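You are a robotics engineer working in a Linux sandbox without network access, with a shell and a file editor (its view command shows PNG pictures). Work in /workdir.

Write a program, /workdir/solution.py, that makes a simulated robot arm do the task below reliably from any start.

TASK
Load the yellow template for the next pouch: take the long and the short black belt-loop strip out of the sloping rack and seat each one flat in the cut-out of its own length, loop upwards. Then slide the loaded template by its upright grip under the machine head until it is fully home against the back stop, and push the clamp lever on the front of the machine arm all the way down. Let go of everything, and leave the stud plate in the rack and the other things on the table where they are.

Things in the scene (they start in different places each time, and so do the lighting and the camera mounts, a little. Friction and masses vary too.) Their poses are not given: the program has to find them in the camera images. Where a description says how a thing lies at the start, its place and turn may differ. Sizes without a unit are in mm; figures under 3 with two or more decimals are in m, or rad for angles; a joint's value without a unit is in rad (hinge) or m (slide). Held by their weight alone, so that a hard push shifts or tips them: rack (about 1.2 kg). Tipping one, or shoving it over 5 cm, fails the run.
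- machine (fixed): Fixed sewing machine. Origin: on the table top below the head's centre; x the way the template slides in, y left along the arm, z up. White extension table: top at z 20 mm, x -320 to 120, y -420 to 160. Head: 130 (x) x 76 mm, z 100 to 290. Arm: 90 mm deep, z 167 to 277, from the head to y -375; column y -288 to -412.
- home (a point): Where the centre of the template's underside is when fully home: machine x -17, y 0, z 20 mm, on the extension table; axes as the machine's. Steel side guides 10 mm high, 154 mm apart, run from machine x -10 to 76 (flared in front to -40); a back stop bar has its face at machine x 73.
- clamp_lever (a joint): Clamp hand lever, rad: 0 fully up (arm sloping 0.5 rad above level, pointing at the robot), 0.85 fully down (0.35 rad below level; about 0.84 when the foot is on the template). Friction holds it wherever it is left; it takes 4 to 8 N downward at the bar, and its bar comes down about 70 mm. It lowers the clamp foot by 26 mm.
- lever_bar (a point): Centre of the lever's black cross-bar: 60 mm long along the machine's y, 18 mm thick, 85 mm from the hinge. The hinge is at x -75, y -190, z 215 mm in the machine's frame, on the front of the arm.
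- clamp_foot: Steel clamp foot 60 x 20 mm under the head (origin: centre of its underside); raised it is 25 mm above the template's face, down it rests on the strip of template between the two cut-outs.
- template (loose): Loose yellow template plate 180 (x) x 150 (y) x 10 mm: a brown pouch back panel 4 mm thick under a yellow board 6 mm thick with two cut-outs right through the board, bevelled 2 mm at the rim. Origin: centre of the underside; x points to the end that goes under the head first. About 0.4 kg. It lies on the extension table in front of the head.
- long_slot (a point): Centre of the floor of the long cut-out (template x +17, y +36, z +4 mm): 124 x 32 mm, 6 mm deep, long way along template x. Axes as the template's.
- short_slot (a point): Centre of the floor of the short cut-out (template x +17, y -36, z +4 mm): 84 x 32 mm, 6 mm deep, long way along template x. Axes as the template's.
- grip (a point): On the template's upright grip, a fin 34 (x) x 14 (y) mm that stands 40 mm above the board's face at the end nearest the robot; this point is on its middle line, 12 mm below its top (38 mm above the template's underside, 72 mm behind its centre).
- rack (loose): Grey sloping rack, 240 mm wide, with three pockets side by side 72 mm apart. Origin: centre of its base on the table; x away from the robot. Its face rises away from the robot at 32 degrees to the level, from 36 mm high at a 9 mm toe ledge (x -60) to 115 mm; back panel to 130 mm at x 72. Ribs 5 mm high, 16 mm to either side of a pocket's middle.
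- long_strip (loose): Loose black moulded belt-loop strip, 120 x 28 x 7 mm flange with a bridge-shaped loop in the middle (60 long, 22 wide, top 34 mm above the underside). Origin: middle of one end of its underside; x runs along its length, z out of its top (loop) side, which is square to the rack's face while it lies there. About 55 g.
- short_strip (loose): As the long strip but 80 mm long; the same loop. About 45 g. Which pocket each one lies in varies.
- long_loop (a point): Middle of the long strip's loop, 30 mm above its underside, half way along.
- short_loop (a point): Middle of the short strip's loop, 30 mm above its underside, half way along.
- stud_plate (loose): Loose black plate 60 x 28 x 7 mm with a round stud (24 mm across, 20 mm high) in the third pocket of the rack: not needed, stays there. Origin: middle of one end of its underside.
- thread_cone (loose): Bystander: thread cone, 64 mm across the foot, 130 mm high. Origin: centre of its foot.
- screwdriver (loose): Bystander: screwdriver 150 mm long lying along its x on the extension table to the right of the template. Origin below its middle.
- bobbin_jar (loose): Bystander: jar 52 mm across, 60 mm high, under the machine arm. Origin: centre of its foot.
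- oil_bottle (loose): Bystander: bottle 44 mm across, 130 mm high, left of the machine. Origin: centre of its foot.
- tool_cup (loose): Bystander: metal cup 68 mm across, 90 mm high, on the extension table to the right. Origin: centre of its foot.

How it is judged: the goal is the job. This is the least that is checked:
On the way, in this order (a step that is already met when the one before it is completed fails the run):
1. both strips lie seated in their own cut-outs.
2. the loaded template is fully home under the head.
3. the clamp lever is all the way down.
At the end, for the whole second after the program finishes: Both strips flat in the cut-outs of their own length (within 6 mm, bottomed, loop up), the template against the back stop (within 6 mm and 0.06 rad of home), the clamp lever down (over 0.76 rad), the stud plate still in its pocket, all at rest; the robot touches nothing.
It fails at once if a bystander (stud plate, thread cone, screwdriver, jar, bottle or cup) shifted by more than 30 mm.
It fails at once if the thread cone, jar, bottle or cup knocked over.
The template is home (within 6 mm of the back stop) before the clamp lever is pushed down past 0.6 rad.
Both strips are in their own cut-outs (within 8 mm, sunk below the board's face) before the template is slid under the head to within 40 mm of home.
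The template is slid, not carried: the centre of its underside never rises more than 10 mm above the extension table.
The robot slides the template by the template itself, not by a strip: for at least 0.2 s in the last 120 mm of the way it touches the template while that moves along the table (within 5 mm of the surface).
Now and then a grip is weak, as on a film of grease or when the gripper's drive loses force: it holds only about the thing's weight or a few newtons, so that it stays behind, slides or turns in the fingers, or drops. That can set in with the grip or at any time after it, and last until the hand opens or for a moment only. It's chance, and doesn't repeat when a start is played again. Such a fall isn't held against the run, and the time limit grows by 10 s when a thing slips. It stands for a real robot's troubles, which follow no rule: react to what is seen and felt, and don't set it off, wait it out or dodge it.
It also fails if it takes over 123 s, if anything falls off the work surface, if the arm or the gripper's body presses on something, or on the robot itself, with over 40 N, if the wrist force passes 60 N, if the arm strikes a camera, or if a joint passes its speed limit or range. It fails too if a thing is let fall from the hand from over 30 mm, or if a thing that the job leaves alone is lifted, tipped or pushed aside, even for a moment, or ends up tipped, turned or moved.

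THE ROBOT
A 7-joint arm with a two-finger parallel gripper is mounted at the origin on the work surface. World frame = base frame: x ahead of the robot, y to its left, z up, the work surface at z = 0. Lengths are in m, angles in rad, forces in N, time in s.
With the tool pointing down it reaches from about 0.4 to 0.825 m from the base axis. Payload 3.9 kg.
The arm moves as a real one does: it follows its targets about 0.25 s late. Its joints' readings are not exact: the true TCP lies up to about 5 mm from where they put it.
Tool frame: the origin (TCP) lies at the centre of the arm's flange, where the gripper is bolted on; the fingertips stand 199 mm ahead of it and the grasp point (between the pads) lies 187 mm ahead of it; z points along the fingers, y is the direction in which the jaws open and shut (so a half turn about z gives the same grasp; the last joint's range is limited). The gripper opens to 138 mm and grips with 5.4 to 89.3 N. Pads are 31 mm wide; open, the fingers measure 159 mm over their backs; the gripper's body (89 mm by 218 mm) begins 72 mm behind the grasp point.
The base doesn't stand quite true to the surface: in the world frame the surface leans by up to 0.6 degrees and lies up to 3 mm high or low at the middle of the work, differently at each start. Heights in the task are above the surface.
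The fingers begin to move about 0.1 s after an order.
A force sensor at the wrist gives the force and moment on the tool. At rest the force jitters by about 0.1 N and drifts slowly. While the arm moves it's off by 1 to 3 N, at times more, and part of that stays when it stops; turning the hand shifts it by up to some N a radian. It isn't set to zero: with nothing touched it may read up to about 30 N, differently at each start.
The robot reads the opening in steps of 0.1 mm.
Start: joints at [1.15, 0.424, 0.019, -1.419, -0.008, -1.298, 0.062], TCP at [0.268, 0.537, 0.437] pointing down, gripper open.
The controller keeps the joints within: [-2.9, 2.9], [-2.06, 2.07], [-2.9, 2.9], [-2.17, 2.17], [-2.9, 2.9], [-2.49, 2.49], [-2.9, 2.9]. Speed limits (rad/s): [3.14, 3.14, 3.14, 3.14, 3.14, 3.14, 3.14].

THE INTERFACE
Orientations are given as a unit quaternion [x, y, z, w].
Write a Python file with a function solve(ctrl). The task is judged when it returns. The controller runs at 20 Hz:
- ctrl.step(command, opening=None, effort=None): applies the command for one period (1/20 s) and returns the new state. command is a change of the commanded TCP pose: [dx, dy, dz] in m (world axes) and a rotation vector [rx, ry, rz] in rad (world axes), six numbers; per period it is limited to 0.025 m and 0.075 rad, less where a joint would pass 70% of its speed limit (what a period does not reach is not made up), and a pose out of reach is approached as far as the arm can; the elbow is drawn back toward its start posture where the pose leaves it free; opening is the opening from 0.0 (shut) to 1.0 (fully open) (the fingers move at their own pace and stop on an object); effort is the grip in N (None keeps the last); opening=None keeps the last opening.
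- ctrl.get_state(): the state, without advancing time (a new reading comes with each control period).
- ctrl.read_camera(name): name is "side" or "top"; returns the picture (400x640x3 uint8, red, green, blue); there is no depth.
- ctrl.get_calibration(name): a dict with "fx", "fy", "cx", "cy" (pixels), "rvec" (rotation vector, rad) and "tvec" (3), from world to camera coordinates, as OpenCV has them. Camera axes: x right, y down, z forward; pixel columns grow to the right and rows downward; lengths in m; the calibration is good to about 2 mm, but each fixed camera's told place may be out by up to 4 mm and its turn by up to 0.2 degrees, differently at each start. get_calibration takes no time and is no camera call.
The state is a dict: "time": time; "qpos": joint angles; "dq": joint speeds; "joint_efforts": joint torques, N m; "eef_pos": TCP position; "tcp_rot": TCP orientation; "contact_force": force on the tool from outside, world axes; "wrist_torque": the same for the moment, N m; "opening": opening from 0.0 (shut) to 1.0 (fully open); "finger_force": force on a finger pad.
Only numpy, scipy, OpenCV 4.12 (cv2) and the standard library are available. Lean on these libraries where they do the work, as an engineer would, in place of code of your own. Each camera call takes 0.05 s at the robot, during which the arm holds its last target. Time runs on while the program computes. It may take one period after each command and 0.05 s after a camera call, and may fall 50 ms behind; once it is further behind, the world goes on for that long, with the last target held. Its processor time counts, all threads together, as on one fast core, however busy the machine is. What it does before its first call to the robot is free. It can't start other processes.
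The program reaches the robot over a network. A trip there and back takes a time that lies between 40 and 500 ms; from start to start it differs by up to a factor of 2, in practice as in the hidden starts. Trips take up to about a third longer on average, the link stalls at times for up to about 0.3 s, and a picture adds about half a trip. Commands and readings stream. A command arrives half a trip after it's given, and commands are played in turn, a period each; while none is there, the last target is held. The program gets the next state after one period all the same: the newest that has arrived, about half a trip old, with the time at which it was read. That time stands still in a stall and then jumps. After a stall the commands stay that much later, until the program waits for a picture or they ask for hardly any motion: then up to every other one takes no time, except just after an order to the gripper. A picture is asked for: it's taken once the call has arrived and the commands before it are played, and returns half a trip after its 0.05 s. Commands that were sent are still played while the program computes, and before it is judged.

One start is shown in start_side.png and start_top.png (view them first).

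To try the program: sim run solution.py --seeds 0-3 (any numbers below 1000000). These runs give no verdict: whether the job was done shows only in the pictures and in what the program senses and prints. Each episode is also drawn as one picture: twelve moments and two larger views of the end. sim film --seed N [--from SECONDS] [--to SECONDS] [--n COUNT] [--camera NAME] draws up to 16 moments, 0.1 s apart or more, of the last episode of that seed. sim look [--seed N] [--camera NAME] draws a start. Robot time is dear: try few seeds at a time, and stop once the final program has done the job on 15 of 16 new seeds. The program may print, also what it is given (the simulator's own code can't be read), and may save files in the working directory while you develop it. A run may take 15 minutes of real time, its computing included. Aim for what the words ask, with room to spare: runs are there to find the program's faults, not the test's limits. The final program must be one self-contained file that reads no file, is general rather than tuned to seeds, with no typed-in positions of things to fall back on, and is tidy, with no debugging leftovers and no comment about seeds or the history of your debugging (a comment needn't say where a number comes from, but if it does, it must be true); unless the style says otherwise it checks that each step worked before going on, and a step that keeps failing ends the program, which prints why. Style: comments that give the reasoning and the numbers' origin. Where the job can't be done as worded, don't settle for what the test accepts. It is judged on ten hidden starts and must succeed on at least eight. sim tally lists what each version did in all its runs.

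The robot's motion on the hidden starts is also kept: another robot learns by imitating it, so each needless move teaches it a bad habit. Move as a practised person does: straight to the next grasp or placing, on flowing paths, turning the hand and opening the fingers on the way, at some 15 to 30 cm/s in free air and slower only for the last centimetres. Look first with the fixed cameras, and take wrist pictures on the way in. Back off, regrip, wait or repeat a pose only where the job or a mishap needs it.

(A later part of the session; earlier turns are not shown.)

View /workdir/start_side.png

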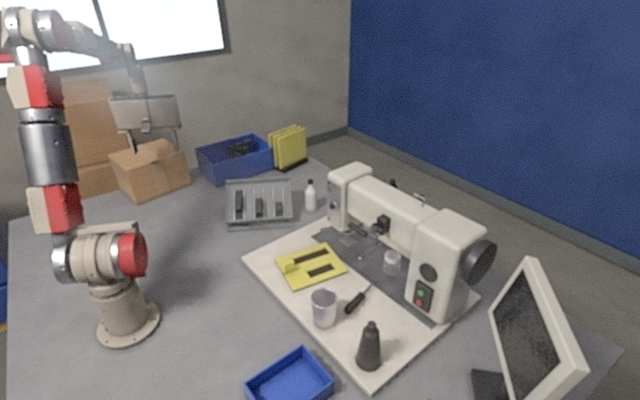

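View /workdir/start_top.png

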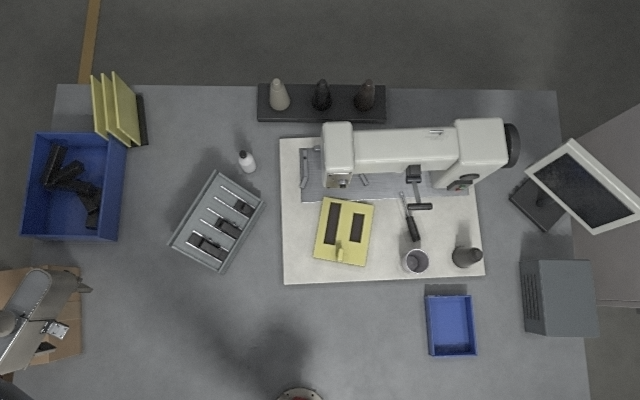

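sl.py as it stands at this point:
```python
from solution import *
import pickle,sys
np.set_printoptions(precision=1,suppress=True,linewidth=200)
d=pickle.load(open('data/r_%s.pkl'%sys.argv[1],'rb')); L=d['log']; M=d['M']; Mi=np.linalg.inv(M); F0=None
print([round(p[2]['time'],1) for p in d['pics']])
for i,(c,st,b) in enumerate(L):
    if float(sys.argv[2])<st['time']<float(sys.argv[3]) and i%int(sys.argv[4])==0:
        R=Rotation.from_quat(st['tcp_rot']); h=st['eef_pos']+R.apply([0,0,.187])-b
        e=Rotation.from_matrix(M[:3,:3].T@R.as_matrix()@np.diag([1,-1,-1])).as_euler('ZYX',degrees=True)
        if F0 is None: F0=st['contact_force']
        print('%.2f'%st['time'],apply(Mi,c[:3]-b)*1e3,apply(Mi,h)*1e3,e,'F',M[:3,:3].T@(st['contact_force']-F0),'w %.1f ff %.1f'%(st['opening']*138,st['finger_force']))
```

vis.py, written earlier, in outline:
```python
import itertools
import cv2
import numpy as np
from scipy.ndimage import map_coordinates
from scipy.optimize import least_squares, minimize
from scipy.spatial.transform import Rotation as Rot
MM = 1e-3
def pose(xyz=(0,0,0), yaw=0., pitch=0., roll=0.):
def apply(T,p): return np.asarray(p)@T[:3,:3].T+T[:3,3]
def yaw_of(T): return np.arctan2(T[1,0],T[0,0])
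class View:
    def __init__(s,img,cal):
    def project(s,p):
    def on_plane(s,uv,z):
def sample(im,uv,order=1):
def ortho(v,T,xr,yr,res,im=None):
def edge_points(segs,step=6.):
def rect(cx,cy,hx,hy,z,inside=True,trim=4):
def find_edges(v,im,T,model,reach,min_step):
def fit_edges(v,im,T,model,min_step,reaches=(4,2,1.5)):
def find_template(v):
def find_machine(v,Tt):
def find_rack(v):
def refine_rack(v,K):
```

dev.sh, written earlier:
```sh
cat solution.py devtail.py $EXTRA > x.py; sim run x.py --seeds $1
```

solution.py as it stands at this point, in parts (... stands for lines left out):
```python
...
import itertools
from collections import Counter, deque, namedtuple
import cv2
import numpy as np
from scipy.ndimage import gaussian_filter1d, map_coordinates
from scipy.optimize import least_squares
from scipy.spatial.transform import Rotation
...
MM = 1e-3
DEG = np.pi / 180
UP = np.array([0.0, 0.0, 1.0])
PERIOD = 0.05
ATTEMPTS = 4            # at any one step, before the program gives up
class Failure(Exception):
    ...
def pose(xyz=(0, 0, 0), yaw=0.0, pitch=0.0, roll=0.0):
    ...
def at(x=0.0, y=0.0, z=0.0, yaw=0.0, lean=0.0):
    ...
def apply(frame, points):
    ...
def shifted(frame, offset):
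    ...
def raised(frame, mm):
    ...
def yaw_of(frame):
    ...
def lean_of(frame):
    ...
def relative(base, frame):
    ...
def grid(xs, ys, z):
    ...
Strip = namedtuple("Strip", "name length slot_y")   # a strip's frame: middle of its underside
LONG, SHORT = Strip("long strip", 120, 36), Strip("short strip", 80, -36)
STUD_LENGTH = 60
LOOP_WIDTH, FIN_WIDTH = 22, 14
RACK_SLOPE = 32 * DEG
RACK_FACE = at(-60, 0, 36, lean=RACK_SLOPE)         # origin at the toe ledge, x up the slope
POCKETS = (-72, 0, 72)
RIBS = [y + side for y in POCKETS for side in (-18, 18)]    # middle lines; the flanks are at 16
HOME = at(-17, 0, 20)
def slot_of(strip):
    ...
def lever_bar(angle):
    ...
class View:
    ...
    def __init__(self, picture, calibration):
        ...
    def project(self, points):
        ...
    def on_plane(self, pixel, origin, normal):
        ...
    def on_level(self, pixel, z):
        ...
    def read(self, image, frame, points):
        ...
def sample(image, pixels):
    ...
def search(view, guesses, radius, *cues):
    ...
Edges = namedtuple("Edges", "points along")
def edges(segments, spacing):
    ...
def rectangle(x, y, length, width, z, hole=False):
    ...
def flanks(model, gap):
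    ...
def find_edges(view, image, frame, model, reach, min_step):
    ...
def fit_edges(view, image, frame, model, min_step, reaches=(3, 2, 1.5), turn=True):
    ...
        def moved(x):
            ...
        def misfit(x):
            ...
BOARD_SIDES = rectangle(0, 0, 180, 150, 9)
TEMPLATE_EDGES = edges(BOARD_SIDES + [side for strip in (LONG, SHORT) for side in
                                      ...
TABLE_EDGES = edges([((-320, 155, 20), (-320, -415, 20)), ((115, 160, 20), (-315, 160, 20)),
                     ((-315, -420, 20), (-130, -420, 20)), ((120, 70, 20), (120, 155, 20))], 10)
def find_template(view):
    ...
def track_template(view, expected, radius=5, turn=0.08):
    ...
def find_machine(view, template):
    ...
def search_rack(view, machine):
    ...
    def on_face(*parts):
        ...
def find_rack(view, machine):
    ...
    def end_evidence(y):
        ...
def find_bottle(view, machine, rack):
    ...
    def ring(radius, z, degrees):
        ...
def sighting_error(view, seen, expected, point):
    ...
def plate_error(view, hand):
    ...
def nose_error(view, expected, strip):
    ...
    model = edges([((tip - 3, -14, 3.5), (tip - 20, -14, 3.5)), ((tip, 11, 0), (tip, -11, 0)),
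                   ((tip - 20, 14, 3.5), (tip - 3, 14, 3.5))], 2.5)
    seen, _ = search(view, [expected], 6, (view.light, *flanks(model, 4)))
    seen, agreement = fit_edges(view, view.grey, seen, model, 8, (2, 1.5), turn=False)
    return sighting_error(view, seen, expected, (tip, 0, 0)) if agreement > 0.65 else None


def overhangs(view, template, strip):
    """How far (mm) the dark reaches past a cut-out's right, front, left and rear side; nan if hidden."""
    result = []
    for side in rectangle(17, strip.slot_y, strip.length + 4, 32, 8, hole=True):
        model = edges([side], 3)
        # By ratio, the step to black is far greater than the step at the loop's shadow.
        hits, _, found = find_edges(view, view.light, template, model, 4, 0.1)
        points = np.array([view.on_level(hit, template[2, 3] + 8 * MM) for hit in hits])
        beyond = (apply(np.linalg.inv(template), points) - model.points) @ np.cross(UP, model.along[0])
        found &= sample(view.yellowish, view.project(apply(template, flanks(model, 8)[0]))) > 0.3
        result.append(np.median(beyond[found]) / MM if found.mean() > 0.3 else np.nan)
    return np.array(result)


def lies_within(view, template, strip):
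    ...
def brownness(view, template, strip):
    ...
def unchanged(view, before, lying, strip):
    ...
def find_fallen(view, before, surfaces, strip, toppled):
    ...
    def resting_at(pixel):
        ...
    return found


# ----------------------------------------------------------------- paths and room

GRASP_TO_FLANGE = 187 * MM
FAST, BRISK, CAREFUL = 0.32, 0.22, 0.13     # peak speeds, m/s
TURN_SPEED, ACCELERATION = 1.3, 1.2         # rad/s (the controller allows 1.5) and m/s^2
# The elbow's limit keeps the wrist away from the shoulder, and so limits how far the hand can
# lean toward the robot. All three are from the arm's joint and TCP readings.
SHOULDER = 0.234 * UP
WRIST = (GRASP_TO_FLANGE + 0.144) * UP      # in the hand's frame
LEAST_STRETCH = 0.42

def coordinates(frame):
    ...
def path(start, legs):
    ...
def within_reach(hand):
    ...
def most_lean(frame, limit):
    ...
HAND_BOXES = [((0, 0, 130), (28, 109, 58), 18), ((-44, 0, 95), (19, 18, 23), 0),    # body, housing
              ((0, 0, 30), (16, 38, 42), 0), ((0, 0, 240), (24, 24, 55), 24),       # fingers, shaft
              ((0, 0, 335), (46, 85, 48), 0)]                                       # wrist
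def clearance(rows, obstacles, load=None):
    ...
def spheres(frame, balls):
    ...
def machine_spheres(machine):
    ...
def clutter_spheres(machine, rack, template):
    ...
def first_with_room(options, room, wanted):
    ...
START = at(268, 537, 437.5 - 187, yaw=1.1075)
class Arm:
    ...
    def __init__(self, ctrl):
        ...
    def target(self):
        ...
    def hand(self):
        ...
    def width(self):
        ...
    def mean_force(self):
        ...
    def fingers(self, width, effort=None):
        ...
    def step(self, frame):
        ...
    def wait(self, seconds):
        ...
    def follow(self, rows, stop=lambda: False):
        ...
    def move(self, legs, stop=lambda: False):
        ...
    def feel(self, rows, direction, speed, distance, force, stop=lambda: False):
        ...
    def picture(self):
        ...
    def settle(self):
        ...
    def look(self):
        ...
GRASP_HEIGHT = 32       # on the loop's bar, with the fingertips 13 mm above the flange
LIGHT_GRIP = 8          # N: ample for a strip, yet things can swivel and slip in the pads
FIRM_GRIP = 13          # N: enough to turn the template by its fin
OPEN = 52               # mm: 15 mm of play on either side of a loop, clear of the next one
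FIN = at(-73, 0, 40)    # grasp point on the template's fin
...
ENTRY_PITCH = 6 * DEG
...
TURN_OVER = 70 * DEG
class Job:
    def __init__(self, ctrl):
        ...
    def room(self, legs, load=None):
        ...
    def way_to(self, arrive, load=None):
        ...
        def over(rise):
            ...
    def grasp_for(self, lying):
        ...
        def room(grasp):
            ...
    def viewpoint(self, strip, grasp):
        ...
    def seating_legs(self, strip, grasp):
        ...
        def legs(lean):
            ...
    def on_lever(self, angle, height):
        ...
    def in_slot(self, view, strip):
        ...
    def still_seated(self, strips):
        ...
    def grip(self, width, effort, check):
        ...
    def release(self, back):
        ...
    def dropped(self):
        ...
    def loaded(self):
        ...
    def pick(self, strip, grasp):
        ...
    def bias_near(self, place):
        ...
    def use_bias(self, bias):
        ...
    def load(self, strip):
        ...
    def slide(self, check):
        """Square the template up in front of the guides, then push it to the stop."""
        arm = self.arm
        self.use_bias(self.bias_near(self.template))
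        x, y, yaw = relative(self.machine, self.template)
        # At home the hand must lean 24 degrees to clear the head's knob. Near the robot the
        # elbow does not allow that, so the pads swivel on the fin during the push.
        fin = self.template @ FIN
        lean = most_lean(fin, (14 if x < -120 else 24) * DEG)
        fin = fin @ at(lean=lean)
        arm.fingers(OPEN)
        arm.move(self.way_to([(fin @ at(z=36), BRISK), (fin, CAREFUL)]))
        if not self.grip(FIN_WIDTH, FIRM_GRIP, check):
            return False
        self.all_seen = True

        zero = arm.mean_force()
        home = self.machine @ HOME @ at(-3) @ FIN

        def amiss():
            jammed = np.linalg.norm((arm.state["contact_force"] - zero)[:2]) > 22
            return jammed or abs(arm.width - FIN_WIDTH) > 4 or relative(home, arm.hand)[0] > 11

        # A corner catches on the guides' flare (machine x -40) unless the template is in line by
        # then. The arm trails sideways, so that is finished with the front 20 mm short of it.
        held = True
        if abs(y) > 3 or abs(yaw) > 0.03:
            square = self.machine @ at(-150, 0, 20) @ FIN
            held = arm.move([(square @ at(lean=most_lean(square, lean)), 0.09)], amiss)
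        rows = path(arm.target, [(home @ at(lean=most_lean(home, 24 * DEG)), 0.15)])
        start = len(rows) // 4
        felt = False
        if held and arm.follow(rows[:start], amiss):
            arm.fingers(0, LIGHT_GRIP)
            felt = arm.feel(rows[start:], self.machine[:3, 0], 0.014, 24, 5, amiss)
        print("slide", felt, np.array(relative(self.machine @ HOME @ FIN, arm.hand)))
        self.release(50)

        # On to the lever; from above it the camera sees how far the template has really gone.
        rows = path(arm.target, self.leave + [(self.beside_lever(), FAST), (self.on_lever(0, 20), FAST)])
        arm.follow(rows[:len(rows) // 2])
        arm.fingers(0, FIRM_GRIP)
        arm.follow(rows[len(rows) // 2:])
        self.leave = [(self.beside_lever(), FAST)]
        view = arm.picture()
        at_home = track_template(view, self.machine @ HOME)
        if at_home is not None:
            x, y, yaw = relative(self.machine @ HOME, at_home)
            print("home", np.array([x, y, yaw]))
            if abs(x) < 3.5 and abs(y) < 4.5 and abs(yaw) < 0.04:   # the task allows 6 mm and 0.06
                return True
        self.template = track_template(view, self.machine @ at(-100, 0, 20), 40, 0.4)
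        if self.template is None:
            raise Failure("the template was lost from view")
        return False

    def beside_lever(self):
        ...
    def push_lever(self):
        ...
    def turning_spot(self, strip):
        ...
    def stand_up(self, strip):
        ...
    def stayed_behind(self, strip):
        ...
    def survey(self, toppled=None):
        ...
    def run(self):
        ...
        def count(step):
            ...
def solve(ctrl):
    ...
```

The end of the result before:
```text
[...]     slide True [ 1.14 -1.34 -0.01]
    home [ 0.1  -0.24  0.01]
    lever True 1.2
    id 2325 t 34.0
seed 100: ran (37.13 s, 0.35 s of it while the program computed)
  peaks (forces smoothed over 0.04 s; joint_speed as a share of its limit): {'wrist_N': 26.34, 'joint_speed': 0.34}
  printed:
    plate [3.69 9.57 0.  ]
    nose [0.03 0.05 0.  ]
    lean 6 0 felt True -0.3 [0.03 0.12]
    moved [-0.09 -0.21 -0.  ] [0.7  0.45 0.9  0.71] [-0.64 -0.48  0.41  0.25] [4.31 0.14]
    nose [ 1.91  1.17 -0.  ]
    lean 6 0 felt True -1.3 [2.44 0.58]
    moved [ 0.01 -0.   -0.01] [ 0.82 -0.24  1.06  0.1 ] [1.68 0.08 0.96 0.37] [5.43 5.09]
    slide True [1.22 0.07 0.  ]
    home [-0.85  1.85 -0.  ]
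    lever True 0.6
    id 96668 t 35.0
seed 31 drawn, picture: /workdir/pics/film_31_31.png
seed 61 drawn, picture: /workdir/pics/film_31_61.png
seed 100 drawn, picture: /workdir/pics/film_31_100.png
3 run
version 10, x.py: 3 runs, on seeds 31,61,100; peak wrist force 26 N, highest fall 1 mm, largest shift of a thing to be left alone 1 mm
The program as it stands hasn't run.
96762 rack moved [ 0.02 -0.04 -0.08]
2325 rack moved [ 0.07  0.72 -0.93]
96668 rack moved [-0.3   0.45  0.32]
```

```bash
cd /workdir && cat > js.py <<'E'
import pickle,sys,numpy as np,glob
np.set_printoptions(precision=2,suppress=True,linewidth=200)
for k in sys.argv[1:]:
    L=pickle.load(open('data/r_%s.pkl'%k,'rb'))['log']; dq=np.array([l[1]['dq'] for l in L]); Q=np.array([l[1]['qpos'] for l in L]); i=np.abs(dq).max(1).argmax()
    print(k,'t %.1f'%L[i][1]['time'],dq[i],Q[i],'q4 min %.2f'%Q[:,3].min(),'q6 max %.2f'%Q[:,5].max())
    if k==sys.argv[1]:
        for j in range(i-14,i+12,2): print('  %.2f'%L[j][1]['time'],L[j][0],dq[j],Q[j])
E
python3 js.py 95505 94356 96762 2325 96668 98329 97232; python3 sl.py 96762 22.5 31 3; cat ov.py
```

```text
95505 t 17.5 [ 0.73  0.   -0.94 -0.11  0.08  0.2   1.69] [ 0.31  0.33  0.01 -1.98  0.42 -0.41 -0.7 ] q4 min -2.13 q6 max -0.28
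  16.83 [ 0.56  0.25  0.13  0.91 -0.52 -0.  ] [ 0.16 -0.22 -0.18  0.09 -0.06 -0.19  0.26] [ 0.06  0.42  0.34 -1.91  0.55 -0.49 -1.23]
  16.93 [ 0.55  0.23  0.13  0.81 -0.51 -0.  ] [ 0.2  -0.18 -0.23 -0.01 -0.05 -0.06  0.31] [ 0.08  0.4   0.32 -1.91  0.54 -0.51 -1.2 ]
  17.03 [ 0.55  0.21  0.13  0.69 -0.49 -0.  ] [ 0.2  -0.15 -0.29  0.01 -0.05  0.01  0.41] [ 0.1   0.38  0.3  -1.91  0.54 -0.51 -1.16]
  17.12 [ 0.55  0.18  0.13  0.57 -0.47  0.  ] [ 0.25 -0.14 -0.4  -0.14 -0.1   0.15  0.58] [ 0.12  0.37  0.26 -1.91  0.53 -0.5  -1.12]
  17.23 [ 0.55  0.16  0.12  0.44 -0.45  0.  ] [ 0.37 -0.14 -0.51 -0.19 -0.17  0.23  0.81] [ 0.15  0.35  0.21 -1.93  0.52 -0.48 -1.05]
  17.33 [ 0.55  0.13  0.12  0.32 -0.43 -0.  ] [ 0.49 -0.12 -0.65 -0.19 -0.28  0.25  1.06] [ 0.2   0.34  0.16 -1.95  0.49 -0.45 -0.95]
  17.43 [ 0.55  0.11  0.12  0.2  -0.41  0.  ] [ 0.6  -0.08 -0.76 -0.17 -0.38  0.23  1.27] [ 0.25  0.33  0.08 -1.97  0.46 -0.43 -0.83]
  17.53 [ 0.55  0.09  0.12  0.09 -0.39 -0.  ] [ 0.73  0.   -0.94 -0.11  0.08  0.2   1.69] [ 0.31  0.33  0.01 -1.98  0.42 -0.41 -0.7 ]
  17.63 [ 0.55  0.07  0.12  0.   -0.38  0.  ] [ 0.73  0.   -0.96 -0.07 -0.43  0.08  1.5 ] [ 0.39  0.33 -0.09 -1.99  0.38 -0.4  -0.55]
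  17.73 [ 0.54  0.06  0.12 -0.07 -0.36  0.  ] [ 0.67  0.1  -0.95 -0.01 -0.36 -0.01  1.39] [ 0.46  0.33 -0.18 -2.    0.34 -0.39 -0.41]
  17.82 [ 0.54  0.05  0.12 -0.12 -0.36  0.  ] [ 0.57  0.15 -0.86  0.02 -0.27 -0.04  1.25] [ 0.52  0.34 -0.27 -2.    0.31 -0.4  -0.29]
  17.93 [ 0.54  0.04  0.12 -0.15 -0.35  0.  ] [ 0.43  0.18 -0.73  0.   -0.17 -0.14  1.05] [ 0.57  0.36 -0.35 -2.    0.29 -0.41 -0.17]
  18.03 [ 0.54  0.04  0.12 -0.16 -0.35  0.  ] [ 0.28  0.17 -0.56  0.07 -0.09 -0.15  0.82] [ 0.6   0.38 -0.42 -2.    0.27 -0.42 -0.07]
94356 t 17.2 [ 0.95 -0.01 -0.94 -0.15 -0.45  0.17  1.77] [ 0.35  0.38 -0.02 -1.92  0.37 -0.42 -0.59] q4 min -2.12 q6 max -0.25
96762 t 2.2 [-0.96 -0.07  0.21 -0.47  1.    0.71 -1.61] [ 0.81  0.25 -0.01 -1.87  0.29 -0.66 -0.59] q4 min -2.13 q6 max -0.24
2325 t 18.6 [ 0.55  0.14 -0.86  0.03 -0.48  0.    1.56] [ 0.19  0.29 -0.04 -2.04  0.45 -0.41 -0.72] q4 min -2.09 q6 max -0.32
96668 t 31.0 [-0.03 -0.32 -0.    0.43 -0.11 -1.07  0.03] [ 0.09  0.34 -0.17 -1.75  0.08 -0.75 -0.04] q4 min -2.08 q6 max -0.26
98329 t 55.9 [ 0.78  0.01 -0.65 -0.04 -0.06 -0.08  1.46] [-0.1   0.43 -0.1  -2.03  0.51 -0.38 -0.86] q4 min -2.12 q6 max -0.35
97232 t 2.5 [-0.82  0.01  0.09 -0.09  0.57  0.32 -1.12] [ 0.66  0.31 -0.05 -1.73  0.25 -0.83 -0.66] q4 min -2.13 q6 max -0.27
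[0.4, 3.7, 8.4, 14.3, 18.0, 23.1, 29.5, 33.1]
23.21 [-242.5   13.1   60. ] [-242.3   13.7   61.1] [14.4 -5.1  0. ] F [0. 0. 0.] w 52.0 ff 0.0
23.38 [-242.5   13.1   60. ] [-242.4   13.3   60.1] [14.4 -5.   0. ] F [ 0.5 -0.  -0.2] w 52.0 ff 0.0
23.52 [-242.5   13.1   60. ] [-242.5   12.8   59.9] [14.3 -5.  -0. ] F [ 0.3 -0.   0.1] w 52.0 ff 0.0
23.67 [-242.5   13.1   60. ] [-242.5   12.7   59.8] [14.3 -5.  -0. ] F [0.5 0.1 0. ] w 35.2 ff 0.0
23.82 [-242.5   13.1   60. ] [-242.5   12.5   59.8] [14.3 -5.  -0. ] F [ 0.8  0.3 -0.5] w 14.0 ff 13.0
23.98 [-239.1   10.8   60. ] [-242.5   12.5   59.8] [14.3 -5.  -0. ] F [0.3 0.2 0.4] w 14.0 ff 13.0
24.12 [-228.7    3.8   60. ] [-242.5   12.5   59.8] [14.3 -5.  -0. ] F [0.3 0.3 0.3] w 14.0 ff 13.0
24.27 [-223.1    0.1   60. ] [-242.5   12.5   59.8] [14.3 -5.  -0. ] F [0.3 0.2 0.1] w 14.0 ff 13.0
24.42 [-222.7    0.    60. ] [-242.1   12.2   59.7] [13.6 -5.   0. ] F [-2.5  4.3 17.7] w 14.0 ff 13.0
24.57 [-219.3    0.    60. ] [-235.4    7.4   59.7] [ 8.4 -5.   0. ] F [-2.9  2.8 20. ] w 14.0 ff 13.0
24.73 [-210.1    0.    60. ] [-228.5    2.8   59.8] [ 3.6 -5.   0. ] F [-1.7  2.8 18.5] w 14.0 ff 13.0
24.88 [-194.7    0.    60. ] [-226.     1.1   59.8] [ 1.7 -5.   0. ] F [-2.6  2.6 19.7] w 14.0 ff 13.0
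25.02 [-174.7    0.    60. ] [-224.8    0.5   59.7] [ 1.  -5.1  0. ] F [-4.5  3.2 22.9] w 14.0 ff 13.0
25.18 [-152.4    0.    60. ] [-221.2   -0.    58.1] [ 0.7 -5.6 -0. ] F [-4.7  0.9 14.3] w 14.0 ff 8.0
25.32 [-130.9    0.    60. ] [-209.6   -0.8   57.6] [ 0.4 -7.3 -0.1] F [-3.5  0.7 11.1] w 14.0 ff 8.0
25.48 [-112.9    0.    60. ] [-192.6   -2.9   57.3] [ 0.2 -9.9 -0.2] F [-4.7  0.7  8.1] w 14.1 ff 8.0
25.62 [-100.5    0.    60. ] [-172.6   -3.2   57.1] [  0.3 -12.8  -0.3] F [-6.2  2.4 11.9] w 14.1 ff 8.0
25.77 [-94.4   0.   60. ] [-152.2   -2.5   56.6] [  0.4 -15.7  -0.3] F [-2.9  1.8  6.4] w 14.1 ff 8.0
25.93 [-91.6   0.   60. ] [-131.9   -2.4   56.4] [  0.4 -18.7  -0.3] F [-3.1  0.7  6.3] w 14.1 ff 8.0
26.08 [-89.5   0.   60. ] [-116.1   -2.3   56.3] [  0.5 -21.   -0.3] F [-3.   2.   5.6] w 14.1 ff 8.0
26.23 [-87.4   0.   60. ] [-107.4   -2.2   56.3] [  0.5 -22.3  -0.4] F [-2.6  2.   5.6] w 14.1 ff 8.0
26.36 [-85.3   0.   60. ] [-102.7   -2.1   56.3] [  0.5 -22.9  -0.4] F [-3.3  2.4  5.9] w 14.1 ff 8.0
26.52 [-83.2   0.   60. ] [-99.2  -2.   56.3] [  0.5 -23.1  -0.4] F [-3.4  1.9  5.5] w 14.1 ff 8.0
26.68 [-81.1   0.   60. ] [-96.6  -2.   56.3] [  0.5 -23.2  -0.4] F [-3.3  2.3  5.8] w 14.1 ff 8.0
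26.82 [-79.   0.  60.] [-93.3  -1.7  56.4] [  0.4 -23.4  -0.3] F [-1.3  1.   0. ] w 14.1 ff 8.0
26.98 [-76.9   0.   60. ] [-88.2  -1.   57.1] [  0.1 -23.6  -0.1] F [-1.3  0.9 -4. ] w 14.1 ff 8.0
27.13 [-74.8   0.   60. ] [-87.5  -1.3  56.7] [  0.  -23.4  -0.1] F [-9.3  0.6  0.2] w 14.1 ff 8.0
27.27 [-74.3   0.   60.4] [-87.4  -1.3  56.4] [ -0.  -23.2  -0. ] F [-15.2   1.2   7.2] w 14.1 ff 8.0
27.43 [-81.5  -0.2  76.9] [-85.8  -1.3  56.2] [ -0.1 -23.2   0. ] F [-15.2   1.2   5.8] w 14.1 ff 8.0
27.57 [-97.7  -2.1 114.7] [-84.1  -1.3  56. ] [ -0.1 -23.1   0. ] F [-14.7   0.8   6.2] w 14.1 ff 8.0
27.73 [-112.7   -6.   151.4] [-73.2  -2.8  61.1] [ -0.6 -24.3   0.1] F [1.2 0.6 0.4] w 43.0 ff 0.0
27.88 [-129.2  -11.5  192.8] [-79.   -5.1  65.4] [ -0.6 -23.5  -0. ] F [-0.6 -1.5 -1.2] w 51.5 ff 0.0
28.03 [-146.4  -17.5  236.1] [-90.6  -2.6  93.5] [ -0.2 -22.9   0. ] F [-1.5 -0.6 -0.2] w 52.0 ff 0.0
28.18 [-159.3  -33.1  270.9] [-103.2   -1.1  126.1] [  0.2 -21.5   0.1] F [ 0.5 -0.7 -0.4] w 52.0 ff 0.0
28.32 [-164.1  -67.8  290.7] [-118.1   -3.3  164.1] [  0.3 -19.    0.2] F [-0.4  1.1  1.4] w 52.0 ff 0.0
28.46 [-161.9 -114.3  295.9] [-132.1   -8.   200.9] [  0.3 -16.5   0.2] F [-1.   0.5 -0.6] w 52.0 ff 0.0
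28.62 [-157.9 -157.8  296.4] [-148.   -20.3  243.9] [  0.3 -13.5   0.2] F [0.2 1.  1.3] w 24.6 ff 0.0
28.77 [-155.6 -183.9  296.7] [-156.5  -44.6  270.7] [  0.3 -11.6   0. ] F [-0.3 -0.   1.9] w 1.7 ff 0.0
28.91 [-155.  -190.   296.8] [-159.1  -79.7  286.2] [  0.4 -10.6  -0.1] F [-0.   1.9 -0.3] w 0.4 ff 0.0
29.63 [-155.  -190.   296.3] [-155.5 -189.7  296.9] [ -0.1 -10.1  -0. ] F [ 0.1 -0.6 -0.2] w 0.4 ff 0.0
29.78 [-155.  -190.   291.6] [-155.2 -189.8  296.6] [  0. -10.  -0.] F [ 0.3 -0.4  0. ] w 0.4 ff 0.0
29.94 [-155.  -190.   279.8] [-155.1 -189.9  296.5] [  0. -10.  -0.] F [ 0.4 -0.5  0.1] w 0.4 ff 0.0
30.09 [-155.  -190.   262.4] [-154.4 -189.3  296.1] [  0.1 -10.    0.1] F [ 0.1 -0.6  0.1] w 0.4 ff 0.0
30.24 [-155.  -190.   243.1] [-151.4 -190.   295.4] [  0.1 -10.3  -0. ] F [ 1.7 -0.5  1.1] w 0.4 ff 0.0
30.38 [-155.  -190.   226.4] [-153.1 -190.   286.7] [  0.1 -10.2  -0. ] F [ 0.1 -0.8 -0.3] w 0.4 ff 0.0
30.54 [-155.  -190.   215.7] [-154.1 -190.2  272. ] [ -0.  -10.2  -0. ] F [-0.4 -0.4  0.4] w 0.4 ff 0.0
30.69 [-155.  -190.   211.4] [-158.4 -190.6  253.9] [-0.1 -9.6  0.1] F [-7.9  1.3  8.1] w 0.4 ff 4.1
30.84 [-155.  -190.   210.1] [-158.3 -191.8  236.7] [-0.2 -9.6 -0. ] F [-5.4  0.9  4.8] w 0.4 ff 2.5
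30.98 [-155.  -190.   208.9] [-157.8 -191.9  223.9] [-0.2 -9.7 -0.1] F [-4.1  0.1  3.3] w 0.4 ff 1.9
from solution import *; from vis import ortho
import pickle,glob,sys
np.set_printoptions(precision=1, suppress=True, linewidth=200)
rows=[]
for f in sorted(glob.glob('data/r_*')):
    d=pickle.load(open(f,'rb')); r={}
    for im,c,st,T in d['pics'][1:]:
        if abs(st['opening']*138-22)>2: continue
        H=pose(st['eef_pos']); H[:3,:3]=Rotation.from_quat(st['tcp_rot']).as_matrix()@np.diag([1,-1,-1]); H=H@at(z=-187)
        if relative(d['M'],H)[1]>170: continue
        s=LONG if H[2,3]<.1 else SHORT; v=View(im,c); v.rgb=im.astype(np.float32); E=H@at(z=-30); e=nose_error(v,E,s); p=plate_error(v,H)
        print(f,s.name,e*1e3,p*1e3,(e-p)*1e3)
        o=ortho(v,shifted(E,-e),(-.01,.08),(-.045,.045),.0002)[:450,:450].copy()*1.3
        for x in (s.length/2,30):
            for y in(-14,14): cv2.circle(o,(int((45-y)*5),int((80-x)*5)),2,(255,0,0),-1)
        r[s]=o
    rows.append(np.vstack([r[LONG],r[SHORT]]))
cv2.imwrite('t.png',np.hstack(rows[:4])[...,::-1])
```

```bash
cd /workdir && cat > ov.py <<'E'
from solution import *; from vis import ortho
import solution as S, pickle,glob,sys
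np.set_printoptions(precision=1, suppress=True, linewidth=200)
r=[]; fe=S.fit_edges
def f2(*a,**k):
    o=fe(*a,**k); print('   agree %.2f'%o[1],end=''); return o
S.fit_edges=f2
for k in sys.argv[1:]:
    d=pickle.load(open('data/r_%s.pkl'%k,'rb'))
    for im,c,st,T in d['pics'][1:]:
        if abs(st['opening']*138-22)>2: continue
        H=pose(st['eef_pos']); H[:3,:3]=Rotation.from_quat(st['tcp_rot']).as_matrix()@np.diag([1,-1,-1]); H=H@at(z=-187)
        if relative(d['M'],H)[1]>170: continue
        b=[l[2] for l in d['log'] if l[1]['time']<st['time']-.2][-1]; H=shifted(H,-b)
        s=LONG if H[2,3]<.1 else SHORT; v=View(im,c); v.rgb=im.astype(np.float32); E=H@at(z=-32); e=nose_error(v,E,s); p=plate_error(v,H)
        print(k,s.name,e if e is None else e*1e3,p if p is None else p*1e3)
        o=ortho(v,shifted(E,-(p if e is None else e)),(-.01,.08),(-.045,.045),.0003)[:300,:300].copy()*1.2
        for x in (s.length/2,s.length/2-20):
            for y in(-14,14): cv2.circle(o,(int((45-y)/.3),int((80-x)/.3)),2,(255,0,0),-1)
        r.append(o)
r+=[r[0]*0]*(-len(r)%6)
cv2.imwrite('t.png',np.vstack([np.hstack(r[i:i+6]) for i in range(0,len(r),6)])[...,::-1])
E
python3 ov.py 2325 96762 96668 95505 94356 97232 2>&1 | grep -v WARN
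```

View /workdir/t.png

```text
   agree 0.61   agree 0.412325 long strip None [ 0.4  4.2 -0. ]
   agree 1.00   agree 0.612325 short strip [ 0.6 -0.7 -0. ] [1.4 1.3 0. ]
   agree 1.00   agree 0.6396762 long strip [1.3 1.8 0. ] [-0.8 -1.5  0. ]
   agree 1.00   agree 0.7696762 short strip [-1.  -0.1  0. ] [-2.  -2.9  0. ]
   agree 1.00   agree 0.5496668 long strip [0.  0.1 0. ] [-0.5 -2.   0. ]
   agree 1.00   agree 0.3996668 short strip [ 1.9  1.2 -0. ] [-1.9  5.3  0. ]
   agree 1.00   agree 0.6195505 long strip [ 3.3  0.  -0. ] [-0.1  0.6  0. ]
   agree 1.00   agree 0.7495505 short strip [-0.8  0.5 -0. ] [-3.   1.3 -0. ]
   agree 1.00   agree 0.7494356 long strip [6.  2.1 0. ] [3.2 0.6 0. ]
   agree 1.00   agree 0.6894356 short strip [-3.6 -2.2  0. ] [-3.9 -2.1  0. ]
   agree 1.00   agree 0.5797232 long strip [1.  3.3 0. ] [2.8 3.2 0. ]
   agree 1.00   agree 0.3697232 short strip [0.3 0.1 0. ] [ 0.1 -0.4  0. ]
```

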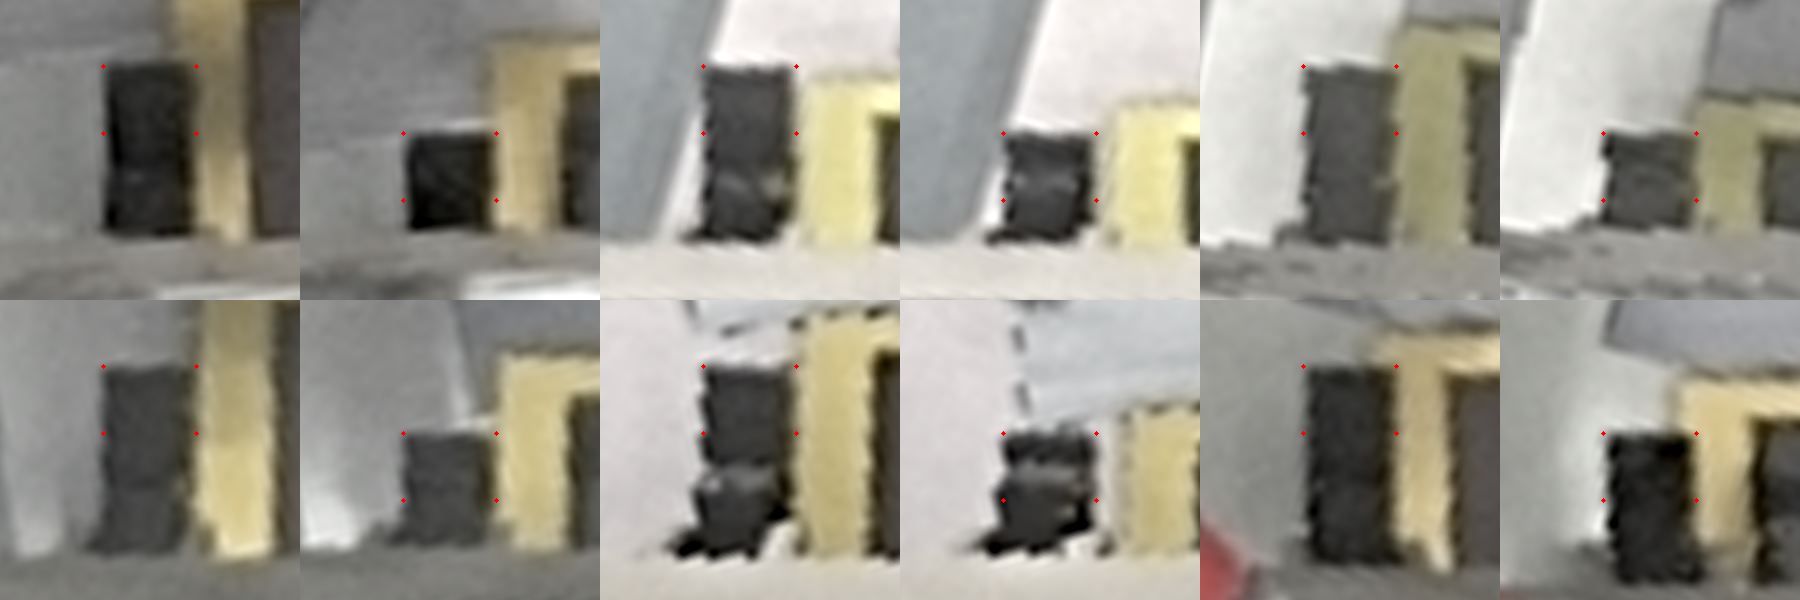

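```bash
cd /workdir && python3 - <<'E'
from solution import *
import pickle
np.set_printoptions(precision=1, suppress=True, linewidth=200)
d=pickle.load(open('data/r_2325.pkl','rb')); im,c,st,T=d['pics'][2]
H=pose(st['eef_pos']); H[:3,:3]=Rotation.from_quat(st['tcp_rot']).as_matrix()@np.diag([1,-1,-1]); H=H@at(z=-187)
b=[l[2] for l in d['log'] if l[1]['time']<st['time']-.2][-1]; E=shifted(H,-b)@at(z=-32); v=View(im,c); tip=60
model = edges([((tip - 3, -14, 3.5), (tip - 20, -14, 3.5)), ((tip, 11, 0), (tip, -11, 0)), ((tip - 20, 14, 3.5), (tip - 3, 14, 3.5))], 2.5)
s,sc=search(v,[E],6,(v.light,*flanks(model,4))); print(relative(E,s),sc)
for ms in (8,5,3):
    s2,a=fit_edges(v,v.grey,s,model,ms,(2,1.5),turn=False); print(relative(E,s2),a,find_edges(v,v.grey,s2,model,1.5,ms)[2]*1)
print([v.read(v.grey,s2,p) for p in flanks(model,4)])
E
```

```text
(np.float64(-13.817349509749999), np.float64(-4.105254957271293), np.float64(7.430167807964423e-18)) 1.005473017692566
(np.float64(-17.018638919126694), np.float64(-4.103988330534914), np.float64(7.430167807964423e-18)) 0.6086956521739131 [1 1 1 1 1 1 1 0 0 0 0 0 0 0 0 0 1 1 1 1 1 1 1]
(np.float64(-17.018638919126694), np.float64(-4.103988330534914), np.float64(7.430167807964423e-18)) 0.6086956521739131 [1 1 1 1 1 1 1 0 0 0 0 0 0 0 0 0 1 1 1 1 1 1 1]
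(np.float64(-18.318720428444067), np.float64(-4.14838957443718), np.float64(7.430167807964423e-18)) 0.782608695652174 [1 1 1 1 1 1 1 0 1 0 0 0 0 1 1 1 1 1 1 1 1 1 1]
[array([110.1, 117.4, 124.9, 130.4, 135.1, 140.4, 144.3,  32.4,  36.4,  39.5,  44.7,  39. ,  43. ,  39.8,  38.6,  45.5, 115.5, 115.8, 113.1, 114.5, 118.1, 119.9, 120.5], dtype=float32), array([31.8, 33.8, 25.6, 29.6, 33.5, 42.9, 50.6, 20.8, 29.9, 38. , 42.4, 40.8, 38.3, 36.5, 33.7, 27.9, 39.7, 36.9, 38.6, 33.3, 23.6, 18. , 19.3], dtype=float32)]
```

```bash
cd /workdir && python3 - <<'E'
s=open('solution.py').read()
def rep(a,b):
    global s
    assert s.count(a)==1,(s.count(a),a); s=s.replace(a,b)
a=s.index("    model = edges([((tip - 3, -14"); b=s.index("def overhangs")
s=s[:a]+'''    nose = [((tip, 11, 0), (tip, -11, 0))]
    sides = [((tip - 3, -14, 3.5), (tip - 20, -14, 3.5)), ((tip - 20, 14, 3.5), (tip - 3, 14, 3.5))]
    # The nose has a vote of its own, since the sides match anywhere along the strip.
    seen, _ = search(view, [expected], 6, *[(view.grey, *flanks(edges(part, 2.5), 4)) for part in (nose, sides)])
    seen, agreement = fit_edges(view, view.grey, seen, edges(nose + sides, 2.5), 8, (2, 1.5), turn=False)
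    return sighting_error(view, seen, expected, (tip, 0, 0)) if agreement > 0.7 else None


'''+s[b:]
rep("TURN_SPEED, ACCELERATION = 1.3, 1.2         # rad/s (the controller allows 1.5) and m/s^2",
"""# rad/s and m/s^2. The controller allows 1.5 rad/s, but the last joint turns a third faster than
# the hand and overshoots when the link stalls.
TURN_SPEED, ACCELERATION = 1.15, 1.2""")
rep('''        print("slide", felt''','''        if felt:    # the target is by now about 12 mm past the stop; let go like that, the hand would lunge
            arm.move([(shifted(arm.target, -7 * MM * self.machine[:3, 0]), BRISK)])
        print("slide", felt''')
open('solution.py','w').write(s)
E
python3 ov.py $(ls data | grep -oP "r_\K\d+") 2>&1 | grep -v WARN
cat > inj_mis.py <<'E'
_ne=nose_error; _n=[0]
def nose_error(view,expected,strip):
    e=_ne(view,expected,strip); _n[0]+=1
    k=round(view.translation[0]*1e5)%2
    if _n[0]==1+k: print('INJECT misplacement',strip.name); e=e+(np.array([.007,.001,0]) if k else np.array([.001,-.006,0]))
    return e
E
cat > inj_slide.py <<'E'
_step=_Proxy.step
def _s(s,cmd,opening=None,effort=None):
    j=s.job; s.__dict__.setdefault('done',False); s.__dict__.setdefault('k',0)
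    if s.k:
        s.k-=1; opening,effort=(0.,8) if s.k==0 else (None,None)
    elif not s.done and j.all_seen and relative(j.machine,j.arm.target)[0]>-175: s.done=True; opening=17/138; s.k=14; print('INJECT slide slip')
    return _step(s,cmd,opening,effort)
_Proxy.step=_s
E
EXTRA=inj_mis.py sh dev.sh 104,105 2>&1 | grep -v -E "WARN|settle"; EXTRA=inj_slide.py sh dev.sh 106 2>&1 | grep -v -E "WARN|settle"
```

```text
   agree 1.00   agree 0.412325 long strip [-0.7  4.4 -0. ] [ 0.4  4.2 -0. ]
   agree 1.00   agree 0.612325 short strip [ 0.6 -0.7 -0. ] [1.4 1.3 0. ]
   agree 1.00   agree 0.7494356 long strip [6.  2.1 0. ] [3.2 0.6 0. ]
   agree 1.00   agree 0.6894356 short strip [-3.6 -2.2  0. ] [-3.9 -2.1  0. ]
   agree 1.00   agree 0.6195505 long strip [ 3.3  0.  -0. ] [-0.1  0.6  0. ]
   agree 1.00   agree 0.7495505 short strip [-0.8  0.5 -0. ] [-3.   1.3 -0. ]
   agree 1.00   agree 0.5496668 long strip [0.  0.1 0. ] [-0.5 -2.   0. ]
   agree 1.00   agree 0.3996668 short strip [ 1.9  1.2 -0. ] [-1.9  5.3  0. ]
   agree 1.00   agree 0.6396762 long strip [1.3 1.8 0. ] [-0.8 -1.5  0. ]
   agree 1.00   agree 0.7696762 short strip [-1.  -0.1  0. ] [-2.  -2.9  0. ]
   agree 1.00   agree 0.5797232 long strip [1.  3.3 0. ] [2.8 3.2 0. ]
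   agree 1.00   agree 0.3697232 short strip [0.3 0.1 0. ] [ 0.1 -0.4  0. ]
   agree 1.00   agree 0.3898329 long strip [ 0.9  2.6 -0. ] [1.2 5.8 0. ]
   agree 1.00   agree 0.4798329 short strip [ 1.4 -0.3  0. ] [0.8 3.2 0. ]
seed 104: ran (59.64 s, 0.57 s of it while the program computed)
  peaks (forces smoothed over 0.04 s; joint_speed as a share of its limit): {'wrist_N': 23.99, 'joint_speed': 0.47}
  printed:
    plate [4.02 0.01 0.  ]
    nose [-0.22  4.3  -0.  ]
    lean 6 0 felt True -0.5 [ 0.12 -0.51]
    moved [-0.06  0.35  0.  ] [ 0.32 -0.84 -0.51  0.02] [ 0.38 -0.29 -0.65  0.21] [5.92 0.03]
    INJECT misplacement short strip
    nose [ 7.16  2.85 -0.  ]
    lean -2 -8 felt True 3.6 [ 0.38 -0.87]
    moved [ 0.12  0.09 -0.  ] [ 0.44 -0.98 -0.44 -0.22] [0.63 4.16 2.49 0.43] [6.18 6.16]
    fallen False 0.7902162075042725
    fallen True 0.5993953347206116
    found short strip [-153.12   -2.97   -0.01] 27.999999999999996 True False
    moved [-0.06  0.01 -0.  ] [ 0.02 -0.7  -0.28 -0.85] [ 1.17 -1.03 -8.98 -0.42] [6.12 4.11]
    slide True [ 1.35 -0.99 -0.01]
    home [-2.22  2.64 -0.01]
    lever True -0.3
    id 96059 t 57.9
seed 105: stopped at 66.04 s: the arm or the gripper's body pressed on something with over 40 N (gripper body/arm wrist3 on machine_c1) (66.04 s, 0.58 s of it while the program computed)
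  peaks (forces smoothed over 0.04 s; joint_speed as a share of its limit): {'wrist_N': 41.56, 'joint_speed': 0.42}
  printed:
    plate [-6.08 -4.37 -0.  ]
    INJECT misplacement long strip
    nose [ 0.75 -4.24 -0.  ]
    lean 6 0 felt True 7.5 [ 0.42 -0.05]
    moved [ 0.86  0.01 -0.01] [2.02 1.17 0.76 1.26] [ 0.24 -0.73 -0.23  1.52] [3.2  0.47]
    nose [-2.06  4.62 -0.  ]
    lean 10 0 felt True 1.0 [1.21 0.21]
    moved [ 1.75  0.12 -0.01] [ 1.71 -0.38  0.96   nan] [ 0.55 -1.46  0.7   3.55] [3.15 4.45]
    moved [ 1.84  0.7  -0.02] [ 1.97 -0.63  0.68   nan] [ 0.87 -1.2   0.48  3.25] [3.09 4.51]
    moved [ 1.78  0.52 -0.02] [ 1.98 -0.61  0.84   nan] [ 0.94 -1.32  0.44  3.41] [2.94 4.17]
    moved [ 1.54  0.09 -0.01] [ 1.68 -0.35  0.95   nan] [ 0.5  -1.35  0.67  3.41] [3.09 4.34]
    fallen False 0.5942084193229675
    fallen True 0.6278835535049438
    found short strip [-165.28    1.3     0.12] 27.999999999999968 True True
    spot [-300.    235.      2.36] 34.034666808476835
seed 104 drawn, picture: /workdir/pics/film_33_104.png
seed 105 drawn, picture: /workdir/pics/film_33_105.png
2 run
seed 106: ran (44.78 s, 0.42 s of it while the program computed)
  peaks (forces smoothed over 0.04 s; joint_speed as a share of its limit): {'wrist_N': 19.29, 'joint_speed': 0.35}
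  printed:
    plate [2.01 5.14 0.  ]
    nose [-1.11 -0.24  0.  ]
    lean 6 0 felt True -2.9 [ 1.28 -0.3 ]
    moved [ 0.34 -0.24 -0.  ] [ 0.68 -0.41  0.57  0.69] [-0.87 -0.92  0.41  0.57] [ 6.55 -0.09]
    nose [1.55 1.83 0.  ]
    lean 10 0 felt True -3.2 [ 1.65 -0.71]
    moved [ 0.36 -0.04 -0.  ] [ 0.43 -0.91  0.68   nan] [ 0.2  -1.41  0.99  1.21] [6.68 7.63]
    INJECT slide slip
    slide False [-9.06 -0.28  0.  ]
    slide True [-0.51 -0.86  0.  ]
    home [-0.92  0.25  0.01]
    lever True -0.5
    id 95211 t 43.0
seed 106 drawn, picture: /workdir/pics/film_34_106.png
1 run
```

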